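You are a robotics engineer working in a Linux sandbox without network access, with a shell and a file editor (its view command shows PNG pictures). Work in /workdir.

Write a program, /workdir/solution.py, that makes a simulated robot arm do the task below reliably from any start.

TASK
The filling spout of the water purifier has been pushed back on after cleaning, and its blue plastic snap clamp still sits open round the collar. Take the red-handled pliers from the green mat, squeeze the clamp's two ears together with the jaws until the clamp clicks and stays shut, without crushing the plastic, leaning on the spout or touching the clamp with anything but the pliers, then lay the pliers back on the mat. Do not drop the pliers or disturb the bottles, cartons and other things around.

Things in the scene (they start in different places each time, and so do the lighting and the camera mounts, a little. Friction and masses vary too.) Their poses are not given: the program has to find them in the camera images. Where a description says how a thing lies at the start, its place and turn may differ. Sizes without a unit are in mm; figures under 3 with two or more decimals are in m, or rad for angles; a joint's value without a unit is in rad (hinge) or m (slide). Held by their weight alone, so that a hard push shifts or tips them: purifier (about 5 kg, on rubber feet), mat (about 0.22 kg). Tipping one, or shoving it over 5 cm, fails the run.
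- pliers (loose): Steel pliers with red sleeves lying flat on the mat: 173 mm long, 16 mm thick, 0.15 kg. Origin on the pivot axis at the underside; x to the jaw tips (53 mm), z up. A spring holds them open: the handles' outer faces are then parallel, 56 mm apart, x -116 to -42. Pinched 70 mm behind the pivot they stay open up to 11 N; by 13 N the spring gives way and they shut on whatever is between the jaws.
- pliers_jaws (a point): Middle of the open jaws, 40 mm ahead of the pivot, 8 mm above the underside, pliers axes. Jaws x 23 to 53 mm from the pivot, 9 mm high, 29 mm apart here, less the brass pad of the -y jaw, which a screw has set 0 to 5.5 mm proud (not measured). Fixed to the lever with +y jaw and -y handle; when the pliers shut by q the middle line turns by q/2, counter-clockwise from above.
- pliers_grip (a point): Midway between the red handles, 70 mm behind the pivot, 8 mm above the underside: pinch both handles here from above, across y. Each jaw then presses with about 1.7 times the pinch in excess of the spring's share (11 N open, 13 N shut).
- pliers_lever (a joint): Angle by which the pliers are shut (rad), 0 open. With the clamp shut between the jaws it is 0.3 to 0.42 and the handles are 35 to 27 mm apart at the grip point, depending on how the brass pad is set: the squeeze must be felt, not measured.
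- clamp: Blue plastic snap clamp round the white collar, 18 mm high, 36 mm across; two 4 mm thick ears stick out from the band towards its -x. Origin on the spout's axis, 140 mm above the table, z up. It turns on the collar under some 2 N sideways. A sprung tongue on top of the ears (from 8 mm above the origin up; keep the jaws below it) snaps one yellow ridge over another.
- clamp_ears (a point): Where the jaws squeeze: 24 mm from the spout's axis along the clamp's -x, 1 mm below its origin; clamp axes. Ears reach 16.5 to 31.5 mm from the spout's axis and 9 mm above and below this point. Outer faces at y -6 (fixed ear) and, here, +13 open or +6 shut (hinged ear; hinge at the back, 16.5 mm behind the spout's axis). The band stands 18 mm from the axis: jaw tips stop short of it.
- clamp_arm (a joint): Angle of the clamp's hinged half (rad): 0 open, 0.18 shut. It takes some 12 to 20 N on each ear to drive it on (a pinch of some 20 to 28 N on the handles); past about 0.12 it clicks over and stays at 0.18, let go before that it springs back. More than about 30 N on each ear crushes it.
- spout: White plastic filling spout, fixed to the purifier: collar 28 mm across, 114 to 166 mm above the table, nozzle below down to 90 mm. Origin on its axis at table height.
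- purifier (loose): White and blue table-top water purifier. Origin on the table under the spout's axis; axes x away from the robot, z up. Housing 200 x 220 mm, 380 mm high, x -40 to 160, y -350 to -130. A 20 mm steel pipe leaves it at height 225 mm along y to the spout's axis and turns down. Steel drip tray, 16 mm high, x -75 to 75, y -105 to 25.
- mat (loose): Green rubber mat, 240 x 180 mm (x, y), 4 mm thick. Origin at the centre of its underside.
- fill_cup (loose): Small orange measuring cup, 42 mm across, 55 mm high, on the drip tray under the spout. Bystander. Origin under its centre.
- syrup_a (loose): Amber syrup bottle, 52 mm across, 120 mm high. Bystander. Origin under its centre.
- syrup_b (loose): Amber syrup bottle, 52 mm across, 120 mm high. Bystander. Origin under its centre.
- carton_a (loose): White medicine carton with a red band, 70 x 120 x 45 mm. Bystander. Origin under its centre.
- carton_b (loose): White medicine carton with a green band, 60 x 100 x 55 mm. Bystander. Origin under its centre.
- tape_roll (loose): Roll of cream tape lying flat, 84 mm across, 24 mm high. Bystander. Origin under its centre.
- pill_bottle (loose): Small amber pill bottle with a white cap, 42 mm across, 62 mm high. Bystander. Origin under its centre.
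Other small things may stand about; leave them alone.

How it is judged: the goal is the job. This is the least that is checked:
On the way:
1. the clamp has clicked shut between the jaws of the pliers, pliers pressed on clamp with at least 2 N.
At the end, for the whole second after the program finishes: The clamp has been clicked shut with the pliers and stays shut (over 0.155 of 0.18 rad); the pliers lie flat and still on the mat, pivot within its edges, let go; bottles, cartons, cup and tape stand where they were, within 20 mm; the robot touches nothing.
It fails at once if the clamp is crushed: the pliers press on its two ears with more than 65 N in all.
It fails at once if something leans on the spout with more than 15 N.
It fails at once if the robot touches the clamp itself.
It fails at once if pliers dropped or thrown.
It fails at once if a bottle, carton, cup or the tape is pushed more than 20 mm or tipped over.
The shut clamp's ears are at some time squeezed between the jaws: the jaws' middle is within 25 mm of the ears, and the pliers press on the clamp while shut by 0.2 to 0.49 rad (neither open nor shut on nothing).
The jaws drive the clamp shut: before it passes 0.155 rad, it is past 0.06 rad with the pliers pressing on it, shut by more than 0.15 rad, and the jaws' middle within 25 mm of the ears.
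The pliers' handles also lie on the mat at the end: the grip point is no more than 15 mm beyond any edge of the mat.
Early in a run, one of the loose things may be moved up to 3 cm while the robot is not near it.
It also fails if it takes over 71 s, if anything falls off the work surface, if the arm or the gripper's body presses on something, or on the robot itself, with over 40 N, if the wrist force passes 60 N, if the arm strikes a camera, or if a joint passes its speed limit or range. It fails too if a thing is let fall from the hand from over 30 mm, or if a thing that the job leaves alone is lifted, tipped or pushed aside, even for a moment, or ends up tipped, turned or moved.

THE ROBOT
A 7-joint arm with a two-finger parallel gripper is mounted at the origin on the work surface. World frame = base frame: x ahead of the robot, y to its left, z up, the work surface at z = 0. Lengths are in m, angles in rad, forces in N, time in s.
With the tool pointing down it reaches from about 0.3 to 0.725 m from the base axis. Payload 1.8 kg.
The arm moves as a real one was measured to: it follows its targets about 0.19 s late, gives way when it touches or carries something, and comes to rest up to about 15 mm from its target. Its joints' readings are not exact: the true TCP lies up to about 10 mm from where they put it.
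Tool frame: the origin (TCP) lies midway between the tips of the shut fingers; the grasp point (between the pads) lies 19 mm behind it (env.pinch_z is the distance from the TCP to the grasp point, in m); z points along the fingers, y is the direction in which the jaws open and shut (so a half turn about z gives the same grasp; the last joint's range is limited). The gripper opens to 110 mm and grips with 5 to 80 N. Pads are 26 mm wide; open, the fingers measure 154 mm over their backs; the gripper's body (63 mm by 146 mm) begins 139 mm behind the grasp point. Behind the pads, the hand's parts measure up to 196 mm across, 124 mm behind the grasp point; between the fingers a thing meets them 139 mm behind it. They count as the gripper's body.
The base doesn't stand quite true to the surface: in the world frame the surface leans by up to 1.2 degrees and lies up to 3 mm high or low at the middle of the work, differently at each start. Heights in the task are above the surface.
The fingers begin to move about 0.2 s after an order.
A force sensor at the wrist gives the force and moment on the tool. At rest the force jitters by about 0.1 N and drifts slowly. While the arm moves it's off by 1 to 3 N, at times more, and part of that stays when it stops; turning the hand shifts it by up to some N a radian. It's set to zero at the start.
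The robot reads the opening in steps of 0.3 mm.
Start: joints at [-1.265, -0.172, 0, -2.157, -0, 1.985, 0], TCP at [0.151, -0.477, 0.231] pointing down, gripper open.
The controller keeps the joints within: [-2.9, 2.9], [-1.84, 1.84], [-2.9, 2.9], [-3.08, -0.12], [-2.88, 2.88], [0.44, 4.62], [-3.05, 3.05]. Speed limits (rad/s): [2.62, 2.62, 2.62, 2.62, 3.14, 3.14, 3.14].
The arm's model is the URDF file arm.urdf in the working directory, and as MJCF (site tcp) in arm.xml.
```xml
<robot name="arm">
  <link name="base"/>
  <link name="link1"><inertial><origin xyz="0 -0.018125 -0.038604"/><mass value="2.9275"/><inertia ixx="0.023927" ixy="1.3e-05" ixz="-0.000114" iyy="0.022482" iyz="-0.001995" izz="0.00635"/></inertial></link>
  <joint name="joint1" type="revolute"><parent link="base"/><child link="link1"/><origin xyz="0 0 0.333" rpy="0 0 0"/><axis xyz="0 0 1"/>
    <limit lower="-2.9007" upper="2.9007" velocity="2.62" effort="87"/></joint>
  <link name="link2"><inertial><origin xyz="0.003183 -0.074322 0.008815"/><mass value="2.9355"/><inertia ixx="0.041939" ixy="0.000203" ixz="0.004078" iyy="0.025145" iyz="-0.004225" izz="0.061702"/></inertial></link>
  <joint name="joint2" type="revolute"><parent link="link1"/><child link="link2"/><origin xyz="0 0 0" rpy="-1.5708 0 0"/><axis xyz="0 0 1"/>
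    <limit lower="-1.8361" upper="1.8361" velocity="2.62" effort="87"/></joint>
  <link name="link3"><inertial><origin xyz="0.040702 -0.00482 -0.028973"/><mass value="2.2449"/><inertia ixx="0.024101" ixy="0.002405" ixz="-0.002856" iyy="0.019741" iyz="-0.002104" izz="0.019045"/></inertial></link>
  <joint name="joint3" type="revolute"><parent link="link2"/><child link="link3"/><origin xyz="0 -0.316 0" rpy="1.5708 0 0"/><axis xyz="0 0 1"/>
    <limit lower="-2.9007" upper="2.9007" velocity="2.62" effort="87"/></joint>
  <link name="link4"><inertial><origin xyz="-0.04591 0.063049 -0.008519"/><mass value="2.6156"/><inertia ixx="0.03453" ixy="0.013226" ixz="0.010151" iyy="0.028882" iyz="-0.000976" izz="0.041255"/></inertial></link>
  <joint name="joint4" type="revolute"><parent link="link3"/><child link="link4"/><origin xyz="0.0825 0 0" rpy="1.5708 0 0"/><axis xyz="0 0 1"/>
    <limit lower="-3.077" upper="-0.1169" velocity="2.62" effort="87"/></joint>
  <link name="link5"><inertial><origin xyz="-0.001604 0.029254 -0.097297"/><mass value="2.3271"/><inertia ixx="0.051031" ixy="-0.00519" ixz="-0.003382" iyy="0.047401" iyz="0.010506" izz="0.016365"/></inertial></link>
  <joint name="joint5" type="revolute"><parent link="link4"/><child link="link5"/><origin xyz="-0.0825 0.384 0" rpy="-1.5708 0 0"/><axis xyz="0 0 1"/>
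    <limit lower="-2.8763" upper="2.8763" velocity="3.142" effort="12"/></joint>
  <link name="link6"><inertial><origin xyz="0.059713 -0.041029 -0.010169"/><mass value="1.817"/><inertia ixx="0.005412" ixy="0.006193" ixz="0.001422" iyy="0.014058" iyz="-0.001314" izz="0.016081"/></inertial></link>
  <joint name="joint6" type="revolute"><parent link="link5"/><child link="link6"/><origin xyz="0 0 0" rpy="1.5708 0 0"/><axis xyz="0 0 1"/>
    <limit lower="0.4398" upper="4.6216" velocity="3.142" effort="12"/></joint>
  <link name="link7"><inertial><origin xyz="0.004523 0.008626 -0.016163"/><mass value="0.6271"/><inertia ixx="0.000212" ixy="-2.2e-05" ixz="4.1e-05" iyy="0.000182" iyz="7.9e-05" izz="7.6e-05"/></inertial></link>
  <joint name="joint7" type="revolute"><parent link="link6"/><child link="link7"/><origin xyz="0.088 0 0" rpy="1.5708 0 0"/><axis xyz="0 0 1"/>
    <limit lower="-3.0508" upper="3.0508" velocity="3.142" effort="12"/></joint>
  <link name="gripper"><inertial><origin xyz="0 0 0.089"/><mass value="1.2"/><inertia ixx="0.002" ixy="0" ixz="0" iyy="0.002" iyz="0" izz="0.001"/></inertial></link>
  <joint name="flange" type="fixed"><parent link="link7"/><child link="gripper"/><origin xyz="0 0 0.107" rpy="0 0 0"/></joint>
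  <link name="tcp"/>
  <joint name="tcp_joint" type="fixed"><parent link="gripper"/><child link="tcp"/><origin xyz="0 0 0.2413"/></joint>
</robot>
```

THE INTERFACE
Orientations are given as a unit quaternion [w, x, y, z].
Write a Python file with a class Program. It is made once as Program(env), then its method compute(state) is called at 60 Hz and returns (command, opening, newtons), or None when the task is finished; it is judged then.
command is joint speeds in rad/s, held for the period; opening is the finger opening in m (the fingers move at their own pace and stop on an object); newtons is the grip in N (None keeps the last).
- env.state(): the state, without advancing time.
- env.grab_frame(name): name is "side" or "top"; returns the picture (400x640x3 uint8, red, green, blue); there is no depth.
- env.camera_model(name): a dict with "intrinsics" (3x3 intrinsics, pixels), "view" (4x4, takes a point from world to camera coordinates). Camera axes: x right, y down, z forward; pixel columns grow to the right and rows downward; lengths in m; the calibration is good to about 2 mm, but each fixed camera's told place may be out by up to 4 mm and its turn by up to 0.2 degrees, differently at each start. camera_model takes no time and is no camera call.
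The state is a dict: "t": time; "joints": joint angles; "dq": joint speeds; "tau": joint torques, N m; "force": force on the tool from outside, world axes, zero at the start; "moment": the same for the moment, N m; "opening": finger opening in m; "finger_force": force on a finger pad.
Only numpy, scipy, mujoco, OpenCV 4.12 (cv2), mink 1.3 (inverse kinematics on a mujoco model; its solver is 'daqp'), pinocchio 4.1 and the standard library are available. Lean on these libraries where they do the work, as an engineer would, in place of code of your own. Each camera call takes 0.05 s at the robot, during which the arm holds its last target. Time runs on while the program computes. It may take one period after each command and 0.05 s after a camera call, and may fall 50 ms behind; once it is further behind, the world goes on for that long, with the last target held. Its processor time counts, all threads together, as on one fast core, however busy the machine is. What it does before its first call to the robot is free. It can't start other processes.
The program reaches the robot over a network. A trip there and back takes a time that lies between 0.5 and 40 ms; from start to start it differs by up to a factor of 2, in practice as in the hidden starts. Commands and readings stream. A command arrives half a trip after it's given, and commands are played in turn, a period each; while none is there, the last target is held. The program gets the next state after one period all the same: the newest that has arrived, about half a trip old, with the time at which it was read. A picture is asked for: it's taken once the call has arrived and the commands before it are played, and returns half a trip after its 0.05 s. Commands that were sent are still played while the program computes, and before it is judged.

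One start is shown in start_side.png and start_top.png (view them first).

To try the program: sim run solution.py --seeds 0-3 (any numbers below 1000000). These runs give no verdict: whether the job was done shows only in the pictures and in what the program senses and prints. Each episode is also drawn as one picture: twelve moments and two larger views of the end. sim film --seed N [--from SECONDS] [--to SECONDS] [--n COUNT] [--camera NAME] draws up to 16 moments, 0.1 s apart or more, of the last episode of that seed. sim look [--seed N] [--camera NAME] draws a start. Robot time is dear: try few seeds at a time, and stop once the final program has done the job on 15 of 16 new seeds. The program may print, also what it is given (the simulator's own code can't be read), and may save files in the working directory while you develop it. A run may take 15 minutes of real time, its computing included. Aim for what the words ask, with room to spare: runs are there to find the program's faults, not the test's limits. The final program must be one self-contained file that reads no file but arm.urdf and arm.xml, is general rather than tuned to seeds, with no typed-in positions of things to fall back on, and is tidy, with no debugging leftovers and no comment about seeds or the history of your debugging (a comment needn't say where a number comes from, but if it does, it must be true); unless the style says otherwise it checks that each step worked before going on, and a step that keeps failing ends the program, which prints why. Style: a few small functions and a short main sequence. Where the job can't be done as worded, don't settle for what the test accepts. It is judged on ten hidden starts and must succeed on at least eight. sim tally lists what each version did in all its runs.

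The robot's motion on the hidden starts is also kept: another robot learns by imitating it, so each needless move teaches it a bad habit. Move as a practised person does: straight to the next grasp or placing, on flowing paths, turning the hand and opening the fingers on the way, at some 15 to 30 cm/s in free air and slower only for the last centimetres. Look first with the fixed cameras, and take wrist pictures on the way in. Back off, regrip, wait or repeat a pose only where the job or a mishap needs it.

View /workdir/start_side.png

View /workdir/start_top.png

```bash
cd /workdir; ls -la; cat arm.xml; sim --help; nproc
```

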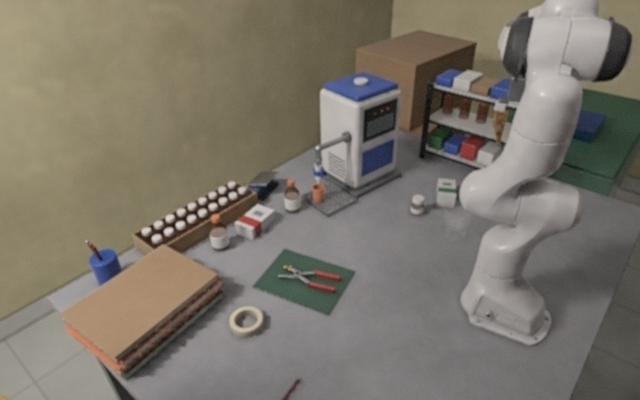

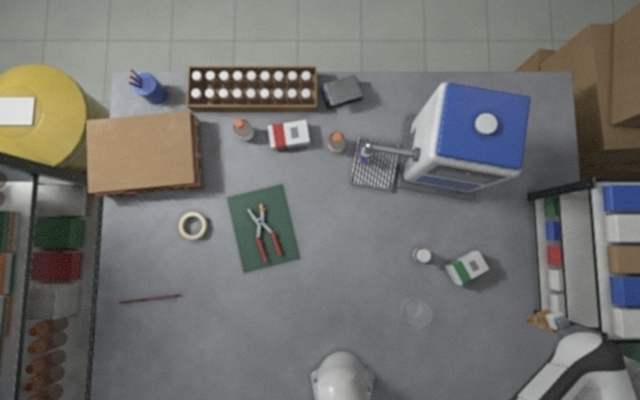

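```text
total 660
drwxr-xr-x  3 agent agent   4096 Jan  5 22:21 .
drwxr-xr-x 23 root  root    4096 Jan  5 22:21 ..
-rw-r--r--  1 agent agent   3548 Jan  1  1970 arm.urdf
-rw-r--r--  1 agent agent   2518 Jan  1  1970 arm.xml
drwxr-xr-x  2 agent agent   4096 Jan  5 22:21 pics
-rw-r--r--  1 agent agent 317599 Jan  1  1970 start_side.png
-rw-r--r--  1 agent agent 333441 Jan  1  1970 start_top.png
<mujoco model="arm">
  <compiler angle="radian" eulerseq="XYZ"/>
  <worldbody>
    <body name="link1" pos="0 0 0.333" euler="0 0 0">
      <joint name="joint1" axis="0 0 1" range="-2.9007 2.9007" armature="0.17"/>
      <inertial pos="0 -0.018125 -0.038604" mass="2.9275" fullinertia="0.023927 0.022482 0.00635 1.3e-05 -0.000114 -0.001995"/>
      <body name="link2" pos="0 0 0" euler="-1.5708 0 0">
        <joint name="joint2" axis="0 0 1" range="-1.8361 1.8361" armature="0.142"/>
        <inertial pos="0.003183 -0.074322 0.008815" mass="2.9355" fullinertia="0.041939 0.025145 0.061702 0.000203 0.004078 -0.004225"/>
        <body name="link3" pos="0 -0.316 0" euler="1.5708 0 0">
          <joint name="joint3" axis="0 0 1" range="-2.9007 2.9007" armature="0.112"/>
          <inertial pos="0.040702 -0.00482 -0.028973" mass="2.2449" fullinertia="0.024101 0.019741 0.019045 0.002405 -0.002856 -0.002104"/>
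          <body name="link4" pos="0.0825 0 0" euler="1.5708 0 0">
            <joint name="joint4" axis="0 0 1" range="-3.077 -0.1169" armature="0.115"/>
            <inertial pos="-0.04591 0.063049 -0.008519" mass="2.6156" fullinertia="0.03453 0.028882 0.041255 0.013226 0.010151 -0.000976"/>
            <body name="link5" pos="-0.0825 0.384 0" euler="-1.5708 0 0">
              <joint name="joint5" axis="0 0 1" range="-2.8763 2.8763" armature="0.0456"/>
              <inertial pos="-0.001604 0.029254 -0.097297" mass="2.3271" fullinertia="0.051031 0.047401 0.016365 -0.00519 -0.003382 0.010506"/>
              <body name="link6" pos="0 0 0" euler="1.5708 0 0">
                <joint name="joint6" axis="0 0 1" range="0.4398 4.6216" armature="0.0421"/>
                <inertial pos="0.059713 -0.041029 -0.010169" mass="1.817" fullinertia="0.005412 0.014058 0.016081 0.006193 0.001422 -0.001314"/>
                <body name="link7" pos="0.088 0 0" euler="1.5708 0 0">
                  <joint name="joint7" axis="0 0 1" range="-3.0508 3.0508" armature="0.0293"/>
                  <inertial pos="0.004523 0.008626 -0.016163" mass="0.6271" fullinertia="0.000212 0.000182 7.6e-05 -2.2e-05 4.1e-05 7.9e-05"/>
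                  <body name="gripper" pos="0 0 0.107" euler="0 0 0">
                    <inertial pos="0 0 0.089" mass="1.2" diaginertia="0.002 0.002 0.001"/>
                    <site name="tcp" pos="0 0 0.2413"/>
                  </body>
                </body>
              </body>
            </body>
          </body>
        </body>
      </body>
    </body>
  </worldbody>
</mujoco>usage: sim [-h] {run,look,film,tally} ...

positional arguments:
  {run,look,film,tally}

options:
  -h, --help            show this help message and exit
4
```

```bash
cd /workdir; for c in run look film tally; do sim $c --help; done; ls pics; python -c "
import cv2
for n,b in (('top',(200,110,440,290)),('side',(230,110,420,330))):
    im=cv2.imread(f'start_{n}.png'); print(im.shape)
    cv2.imwrite(f'/tmp/z_{n}.png',cv2.resize(im[b[1]:b[3],b[0]:b[2]],None,fx=5,fy=5,interpolation=cv2.INTER_CUBIC))
"; python -c "import matplotlib; print(matplotlib.__version__)"
```

View /tmp/z_top.png

View /tmp/z_side.png

```text
usage: sim run [-h] [--seeds SEEDS] [--film] program

positional arguments:
  program

options:
  -h, --help     show this help message and exit
  --seeds SEEDS
  --film
usage: sim look [-h] [--seed SEED] [--camera CAMERA]

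options:
  -h, --help       show this help message and exit
  --seed SEED
  --camera CAMERA
usage: sim film [-h] [--seed SEED] [--from START] [--to STOP] [--n N]
                [--camera CAMERA]

options:
  -h, --help       show this help message and exit
  --seed SEED
  --from START
  --to STOP
  --n N
  --camera CAMERA
usage: sim tally [-h] [program]

positional arguments:
  program

options:
  -h, --help  show this help message and exit
(400, 640, 3)
(400, 640, 3)
Traceback (most recent call last):
  File "<string>", line 1, in <module>
    import matplotlib; print(matplotlib.__version__)
    ^^^^^^^^^^^^^^^^^
ModuleNotFoundError: No module named 'matplotlib'
```

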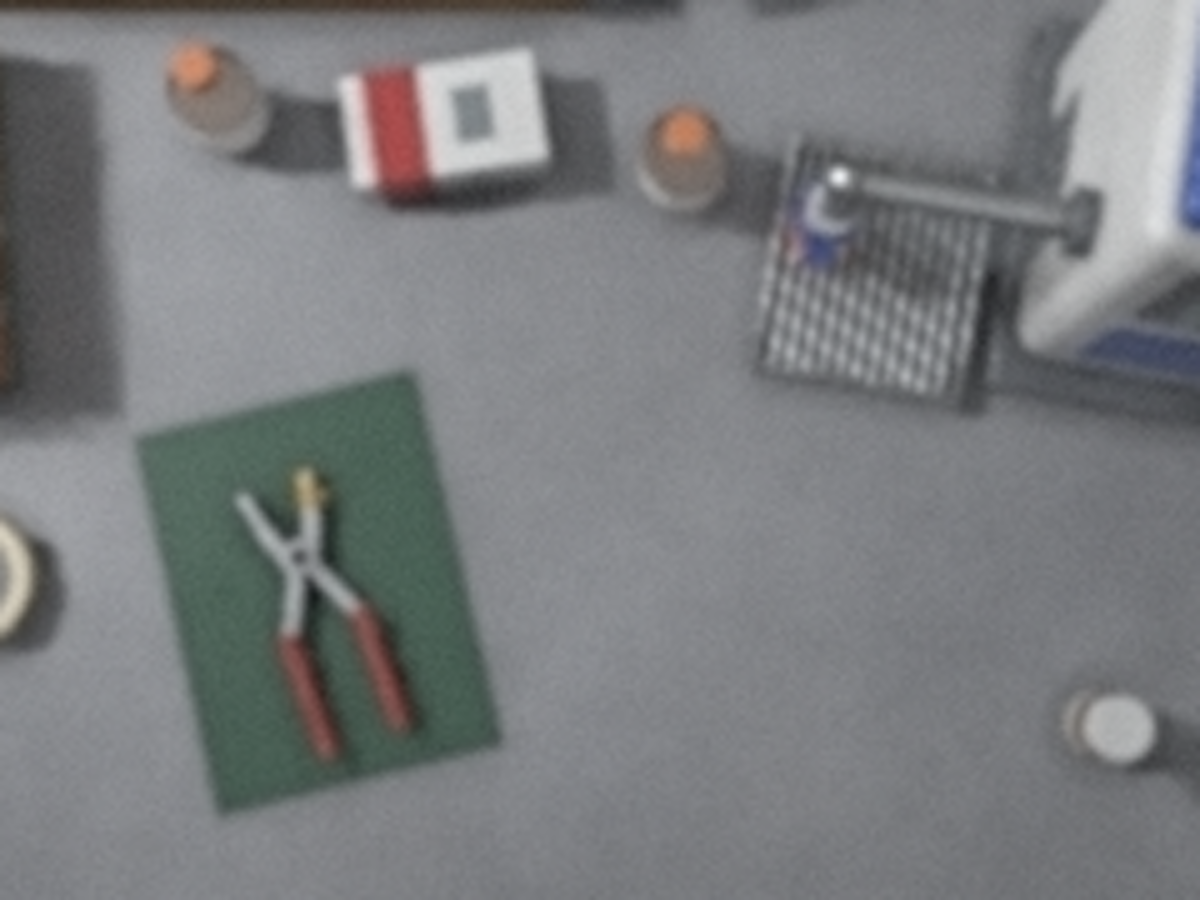

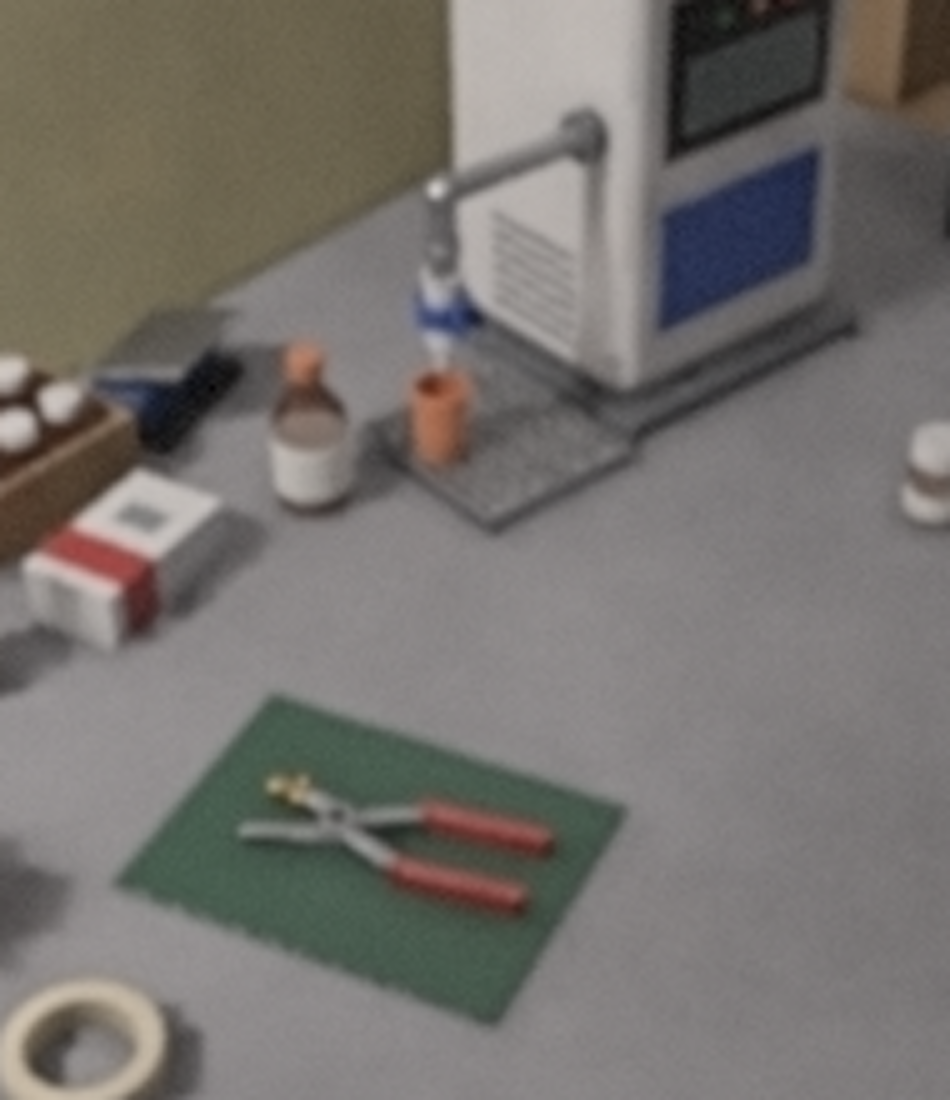

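```bash
cd /workdir; mkdir -p data; cat > grab.py <<'E'
import numpy as np, os, time
class Program:
    def __init__(s, env): s.env=env
    def compute(s, st):
        e=s.env; d={}
        for n in ('top','side'):
            m=e.camera_model(n); d[n+'K']=m['intrinsics']; d[n+'V']=m['view']
            d[n]=np.array([e.grab_frame(n) for _ in range(6)])
        tag='%06d'%(int(abs(np.array(d['topV']).sum())*1e9)%1000000)
        np.savez('data/s_%s.npz'%tag,**d); print(tag, st, e.state()['t'], e.pinch_z)
        for n in ('top','side'): print(np.round(d[n+'K'],1).tolist(), np.linalg.inv(d[n+'V']).round(3).tolist())
        return None
E
time sim run grab.py --seeds 0-7; ls pics data; sim look --seed 1; sim look --seed 1 --camera foo
```

```text
seed 0: ran (1.99 s)
  peaks (forces smoothed over 0.04 s; joint_speed as a share of its limit): {'wrist_N': 0.06, 'joint_speed': 0.0}
  printed:
    486171 {'t': 0.0, 'joints': array([-1.26500864e+00, -1.70648255e-01,  8.77197040e-05, -2.15594565e+00,
           -2.50654113e-07,  1.98504957e+00,  3.13219333e-05]), 'dq': array([-0.00373418, -0.00130928, -0.00300448, -0.00015425,  0.0015866 ,
            0.006119  ,  0.00091185]), 'tau': array([-1.01948221e-01, -2.68761137e+01, -2.31009027e-01,  2.51485274e+01,
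            7.57759068e-01,  2.66476179e+00,  2.32156198e-02]), 'force': array([0., 0., 0.]), 'moment': array([-0.00371625, -0.00240381, -0.00558983]), 'finger_force': 0.0, 'opening': 0.110416} 0.6917 0.0189
    [[404.8, 0.0, 324.1], [0.0, 404.8, 191.1], [0.0, 0.0, 1.0]] [[-0.006, -0.994, 0.111, 0.414], [-1.0, 0.007, 0.008, 0.02], [-0.009, -0.111, -0.994, 1.242], [0.0, 0.0, 0.0, 1.0]]
    [[442.8, 0.0, 322.6], [0.0, 442.8, 204.3], [0.0, 0.0, 1.0]] [[-0.736, -0.389, 0.554, -0.217], [-0.677, 0.415, -0.608, 0.864], [0.007, -0.823, -0.568, 0.884], [0.0, 0.0, 0.0, 1.0]]
seed 1: ran (2.02 s)
  peaks (forces smoothed over 0.04 s; joint_speed as a share of its limit): {'wrist_N': 0.05, 'joint_speed': 0.0}
  printed:
    751173 {'t': 0.0, 'joints': array([-1.26499655e+00, -1.70639349e-01,  4.23904038e-05, -2.15596886e+00,
            5.55189488e-06,  1.98510024e+00, -8.43720003e-06]), 'dq': array([-0.003228  ,  0.0002964 ,  0.00387207,  0.00354923,  0.00237762,
            0.00257087,  0.00121139]), 'tau': array([ 4.26760086e-01, -2.70536970e+01,  3.90792245e-01,  2.51222436e+01,
            8.03669827e-01,  2.64876465e+00,  2.23522625e-02]), 'force': array([0., 0., 0.]), 'moment': array([ 0.0055161 , -0.01262058,  0.00373393]), 'finger_force': 0.0, 'opening': 0.110416} 0.725 0.0189
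    [[404.8, 0.0, 324.1], [0.0, 404.8, 191.1], [0.0, 0.0, 1.0]] [[-0.02, -0.994, 0.104, 0.419], [-1.0, 0.02, -0.002, 0.045], [-0.0, -0.104, -0.995, 1.264], [0.0, 0.0, 0.0, 1.0]]
    [[442.8, 0.0, 322.6], [0.0, 442.8, 204.3], [0.0, 0.0, 1.0]] [[-0.753, -0.376, 0.54, -0.203], [-0.658, 0.437, -0.613, 0.89], [-0.006, -0.817, -0.576, 0.898], [0.0, 0.0, 0.0, 1.0]]
seed 2: ran (2.06 s)
  peaks (forces smoothed over 0.04 s; joint_speed as a share of its limit): {'wrist_N': 0.05, 'joint_speed': 0.0}
  printed:
    417621 {'t': 0.0, 'joints': array([-1.26495793e+00, -1.70627378e-01,  1.02595270e-04, -2.15594706e+00,
           -1.64712799e-05,  1.98512052e+00,  5.01946920e-06]), 'dq': array([ 0.0022464 ,  0.00153751,  0.0024111 , -0.00273592,  0.00177126,
            0.00094036,  0.00031705]), 'tau': array([-2.29754270e-01, -2.68310731e+01, -3.98670912e-01,  2.51571517e+01,
            7.55408574e-01,  2.67077575e+00,  4.27348374e-03]), 'force': array([0., 0., 0.]), 'moment': array([ 0.00138921,  0.0072476 , -0.00394731]), 'finger_force': 0.0, 'opening': 0.110416} 0.75 0.0189
    [[404.8, 0.0, 324.1], [0.0, 404.8, 191.1], [0.0, 0.0, 1.0]] [[0.015, -0.993, 0.119, 0.403], [-1.0, -0.016, -0.011, 0.044], [0.013, -0.118, -0.993, 1.264], [0.0, 0.0, 0.0, 1.0]]
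    [[442.8, 0.0, 322.6], [0.0, 442.8, 204.3], [0.0, 0.0, 1.0]] [[-0.741, -0.381, 0.553, -0.226], [-0.671, 0.43, -0.604, 0.879], [-0.007, -0.818, -0.574, 0.916], [0.0, 0.0, 0.0, 1.0]]
seed 3: ran (2.01 s)
  peaks (forces smoothed over 0.04 s; joint_speed as a share of its limit): {'wrist_N': 0.04, 'joint_speed': 0.0}
  printed:
    608596 {'t': 0.0, 'joints': array([-1.26497378e+00, -1.70647992e-01,  1.61144155e-04, -2.15595204e+00,
            3.23507279e-05,  1.98509199e+00,  1.13066321e-05]), 'dq': array([ 3.61571379e-04,  1.96714198e-03, -7.24858999e-04, -1.97322572e-03,
            1.74057434e-04, -2.24104848e-03,  8.92604341e-05]), 'tau': array([ -0.57020061, -27.18965088,  -0.80717073,  25.05378123,
             0.72796664,   2.64278919,   0.02951056]), 'force': array([0., 0., 0.]), 'moment': array([-0.0036712 , -0.00510363, -0.00780434]), 'finger_force': 0.0, 'opening': 0.110416} 0.7083 0.0189
    [[404.8, 0.0, 324.1], [0.0, 404.8, 191.1], [0.0, 0.0, 1.0]] [[0.024, -0.994, 0.106, 0.396], [-1.0, -0.022, 0.017, 0.038], [-0.014, -0.106, -0.994, 1.261], [0.0, 0.0, 0.0, 1.0]]
    [[442.8, 0.0, 322.6], [0.0, 442.8, 204.3], [0.0, 0.0, 1.0]] [[-0.746, -0.352, 0.565, -0.255], [-0.666, 0.404, -0.627, 0.891], [-0.008, -0.844, -0.536, 0.859], [0.0, 0.0, 0.0, 1.0]]
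seed 4: ran (1.99 s)
  peaks (forces smoothed over 0.04 s; joint_speed as a share of its limit): {'wrist_N': 0.06, 'joint_speed': 0.0}
  printed:
    128578 {'t': 0.0, 'joints': array([-1.26499160e+00, -1.70643834e-01,  3.92557543e-05, -2.15593790e+00,
            9.59912441e-06,  1.98508781e+00, -3.22693686e-05]), 'dq': array([-0.00104365, -0.00189261, -0.00187579,  0.00103331,  0.0013874 ,
           -0.0005199 , -0.00010477]), 'tau': array([ 3.28897717e-01, -2.71964514e+01,  2.49600303e-01,  2.50804177e+01,
            7.76168741e-01,  2.65555540e+00, -1.06544439e-03]), 'force': array([0., 0., 0.]), 'moment': array([ 0.01449592, -0.01041158,  0.01556696]), 'finger_force': 0.0, 'opening': 0.110416} 0.6917 0.0189
    [[404.8, 0.0, 324.1], [0.0, 404.8, 191.1], [0.0, 0.0, 1.0]] [[0.013, -0.994, 0.112, 0.414], [-1.0, -0.012, 0.012, 0.036], [-0.011, -0.112, -0.994, 1.271], [0.0, 0.0, 0.0, 1.0]]
    [[442.8, 0.0, 322.6], [0.0, 442.8, 204.3], [0.0, 0.0, 1.0]] [[-0.755, -0.393, 0.525, -0.192], [-0.655, 0.434, -0.618, 0.865], [0.015, -0.811, -0.585, 0.909], [0.0, 0.0, 0.0, 1.0]]
seed 5: ran (2.06 s)
  peaks (forces smoothed over 0.04 s; joint_speed as a share of its limit): {'wrist_N': 0.06, 'joint_speed': 0.0}
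  printed:
    474938 {'t': 0.0, 'joints': array([-1.26497639e+00, -1.70642312e-01,  7.16014413e-05, -2.15597982e+00,
            1.33212854e-05,  1.98507183e+00, -3.81761709e-05]), 'dq': array([-0.00210912, -0.00332148,  0.00142797, -0.00059111,  0.00193804,
           -0.00465034, -0.00280601]), 'tau': array([ -0.14218929, -26.72258343,  -0.29372008,  25.16009872,
             0.74963172,   2.67926084,   0.03050777]), 'force': array([0., 0., 0.]), 'moment': array([-0.00122507,  0.00327913,  0.00525648]), 'finger_force': 0.0, 'opening': 0.110416} 0.75 0.0189
    [[404.8, 0.0, 324.1], [0.0, 404.8, 191.1], [0.0, 0.0, 1.0]] [[-0.015, -0.994, 0.106, 0.408], [-1.0, 0.015, -0.002, 0.035], [0.0, -0.106, -0.994, 1.252], [0.0, 0.0, 0.0, 1.0]]
    [[442.8, 0.0, 322.6], [0.0, 442.8, 204.3], [0.0, 0.0, 1.0]] [[-0.752, -0.351, 0.558, -0.234], [-0.659, 0.444, -0.608, 0.87], [-0.034, -0.824, -0.565, 0.904], [0.0, 0.0, 0.0, 1.0]]
seed 6: ran (2.02 s)
  peaks (forces smoothed over 0.04 s; joint_speed as a share of its limit): {'wrist_N': 0.07, 'joint_speed': 0.0}
  printed:
    523676 {'t': 0.0, 'joints': array([-1.26501828e+00, -1.70657357e-01,  3.37643664e-05, -2.15596015e+00,
           -2.30159623e-05,  1.98511368e+00, -3.71828365e-06]), 'dq': array([ 0.00021335, -0.00193629, -0.00132099,  0.000969  ,  0.00059823,
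           -0.0013142 ,  0.00035714]), 'tau': array([ 3.47370098e-01, -2.69488553e+01,  2.68309208e-01,  2.51293692e+01,
            7.67985958e-01,  2.66407911e+00,  9.53672953e-03]), 'force': array([0., 0., 0.]), 'moment': array([0.00637739, 0.0023208 , 0.00295788]), 'finger_force': 0.0, 'opening': 0.110416} 0.7167 0.0189
    [[404.8, 0.0, 324.1], [0.0, 404.8, 191.1], [0.0, 0.0, 1.0]] [[0.012, -0.997, 0.08, 0.453], [-1.0, -0.012, 0.003, 0.026], [-0.002, -0.08, -0.997, 1.258], [0.0, 0.0, 0.0, 1.0]]
    [[442.8, 0.0, 322.6], [0.0, 442.8, 204.3], [0.0, 0.0, 1.0]] [[-0.742, -0.397, 0.54, -0.204], [-0.67, 0.403, -0.624, 0.87], [0.03, -0.824, -0.565, 0.9], [0.0, 0.0, 0.0, 1.0]]
seed 7: ran (2.03 s)
  peaks (forces smoothed over 0.04 s; joint_speed as a share of its limit): {'wrist_N': 0.06, 'joint_speed': 0.0}
  printed:
    366194 {'t': 0.0, 'joints': array([-1.26499708e+00, -1.70625658e-01,  1.37582391e-04, -2.15598718e+00,
            9.82351150e-06,  1.98507511e+00, -4.67677368e-06]), 'dq': array([ 2.92868437e-05,  7.65344789e-04,  3.18718045e-03, -1.84800391e-03,
            1.43964780e-03,  1.55600013e-03, -1.28333971e-03]), 'tau': array([-3.69215866e-01, -2.68274187e+01, -6.17032645e-01,  2.51788190e+01,
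            7.34730049e-01,  2.65203672e+00,  2.60339407e-02]), 'force': array([0., 0., 0.]), 'moment': array([-0.00778471,  0.00521331,  0.01412318]), 'finger_force': 0.0, 'opening': 0.110416} 0.7333 0.0189
    [[404.8, 0.0, 324.1], [0.0, 404.8, 191.1], [0.0, 0.0, 1.0]] [[0.029, -0.991, 0.131, 0.384], [-0.999, -0.025, 0.033, 0.015], [-0.029, -0.132, -0.991, 1.245], [0.0, 0.0, 0.0, 1.0]]
    [[442.8, 0.0, 322.6], [0.0, 442.8, 204.3], [0.0, 0.0, 1.0]] [[-0.744, -0.366, 0.56, -0.244], [-0.667, 0.458, -0.588, 0.854], [-0.041, -0.81, -0.584, 0.899], [0.0, 0.0, 0.0, 1.0]]
8 run
data:
s_128578.npz
s_366194.npz
s_417621.npz
s_474938.npz
s_486171.npz
s_523676.npz
s_608596.npz
s_751173.npz

pics:
picture: /workdir/pics/look_1.png

real	0m25.554s
user	0m0.022s
sys	0m0.004s
refused: cameras: side, top
```

```bash
cd /workdir; i=0; for t in 486171 751173 417621 608596 128578 474938 523676 366194; do mv data/s_$t.npz data/s$i.npz; i=$((i+1)); done
cat > v.py <<'E'
import numpy as np, cv2
D=[np.load(f'data/s{i}.npz') for i in range(8)]
for n in ('top','side'):
    ims=[d[n].mean(0)[:,:,::-1] for d in D]
    ims=[im[50:350,120:560] for im in ims]
    cv2.imwrite(f'/tmp/{n}.png',np.vstack([np.hstack(ims[:4]),np.hstack(ims[4:])]))
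    print(D[0][n].astype(float).std(0,ddof=1).mean())
E
python v.py; python -c "
import cv2;print(cv2.imread('pics/look_1.png').shape)"
```

View /tmp/top.png

View /tmp/side.png

View /workdir/pics/look_1.png

```text
1.8717560903835662
1.433572137557834
(400, 640, 3)
[ WARN:0@0.126] global loadsave.cpp:1063 imwrite_ Unsupported depth image for selected encoder is fallbacked to CV_8U.
```

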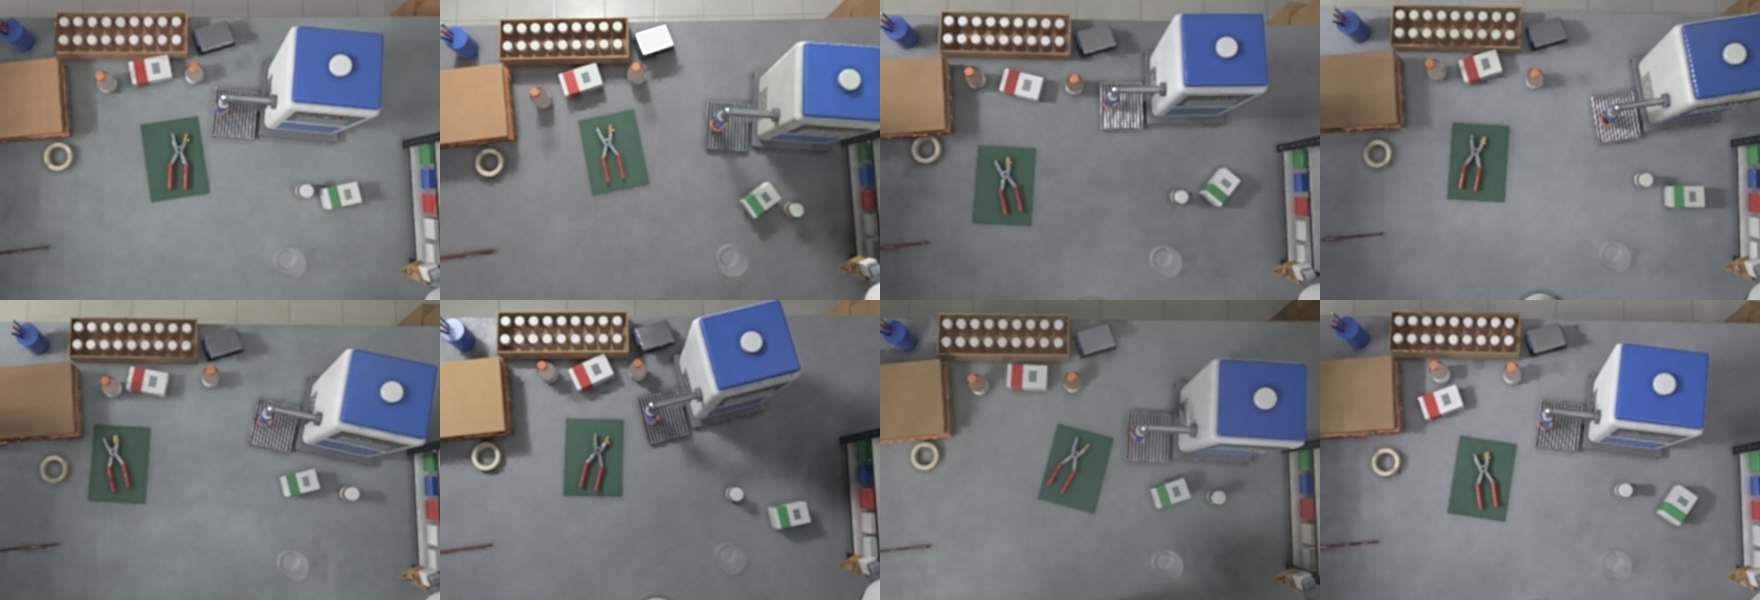

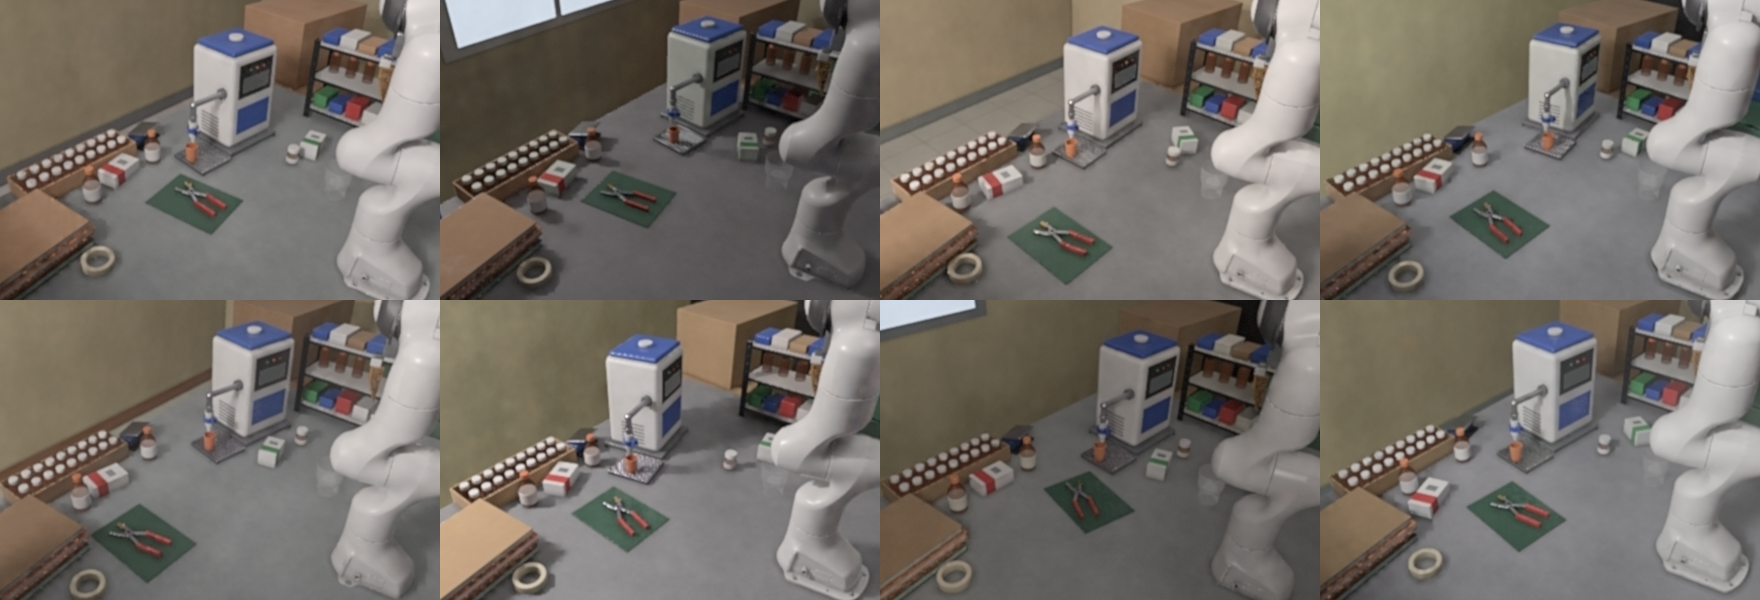

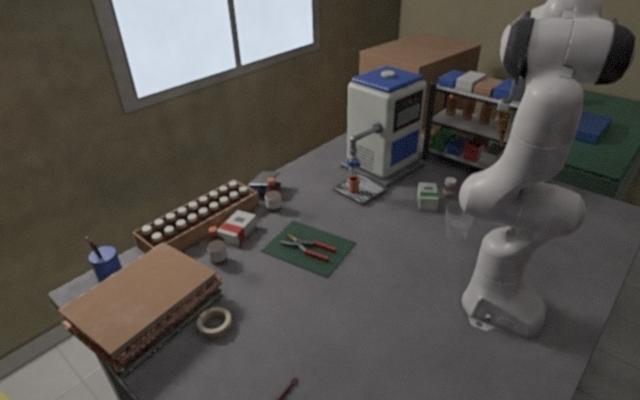

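```bash
cd /workdir; cat > v.py <<'E'
import numpy as np, cv2
D=[np.load(f'data/s{i}.npz') for i in range(8)]
T=[(222,106),(718,122),(1110,101),(1610,114),(265,417),(650,414),(1138,436),(1545,421)]
S=[(192,135),(673,116),(1072,131),(1547,125),(209,424),(631,443),(1101,431),(1515,433)]
rows=[]
for n,P in (('top',T),('side',S)):
    ims=[]
    for i,d in enumerate(D):
        x,y=P[i]; x=x%440+120; y=y%300+50
        im=d[n].mean(0)[y-18:y+18,x-18:x+18,::-1]
        ims.append(cv2.resize(im/np.percentile(im,99)*240,None,fx=12,fy=12,interpolation=cv2.INTER_CUBIC))
    rows+=[np.hstack(ims[:4]),np.hstack(ims[4:])]
cv2.imwrite('/tmp/c.png',np.vstack([rows[0],rows[2],rows[1],rows[3]]).clip(0,255).astype('u1'))
E
python v.py
```

View /tmp/c.png

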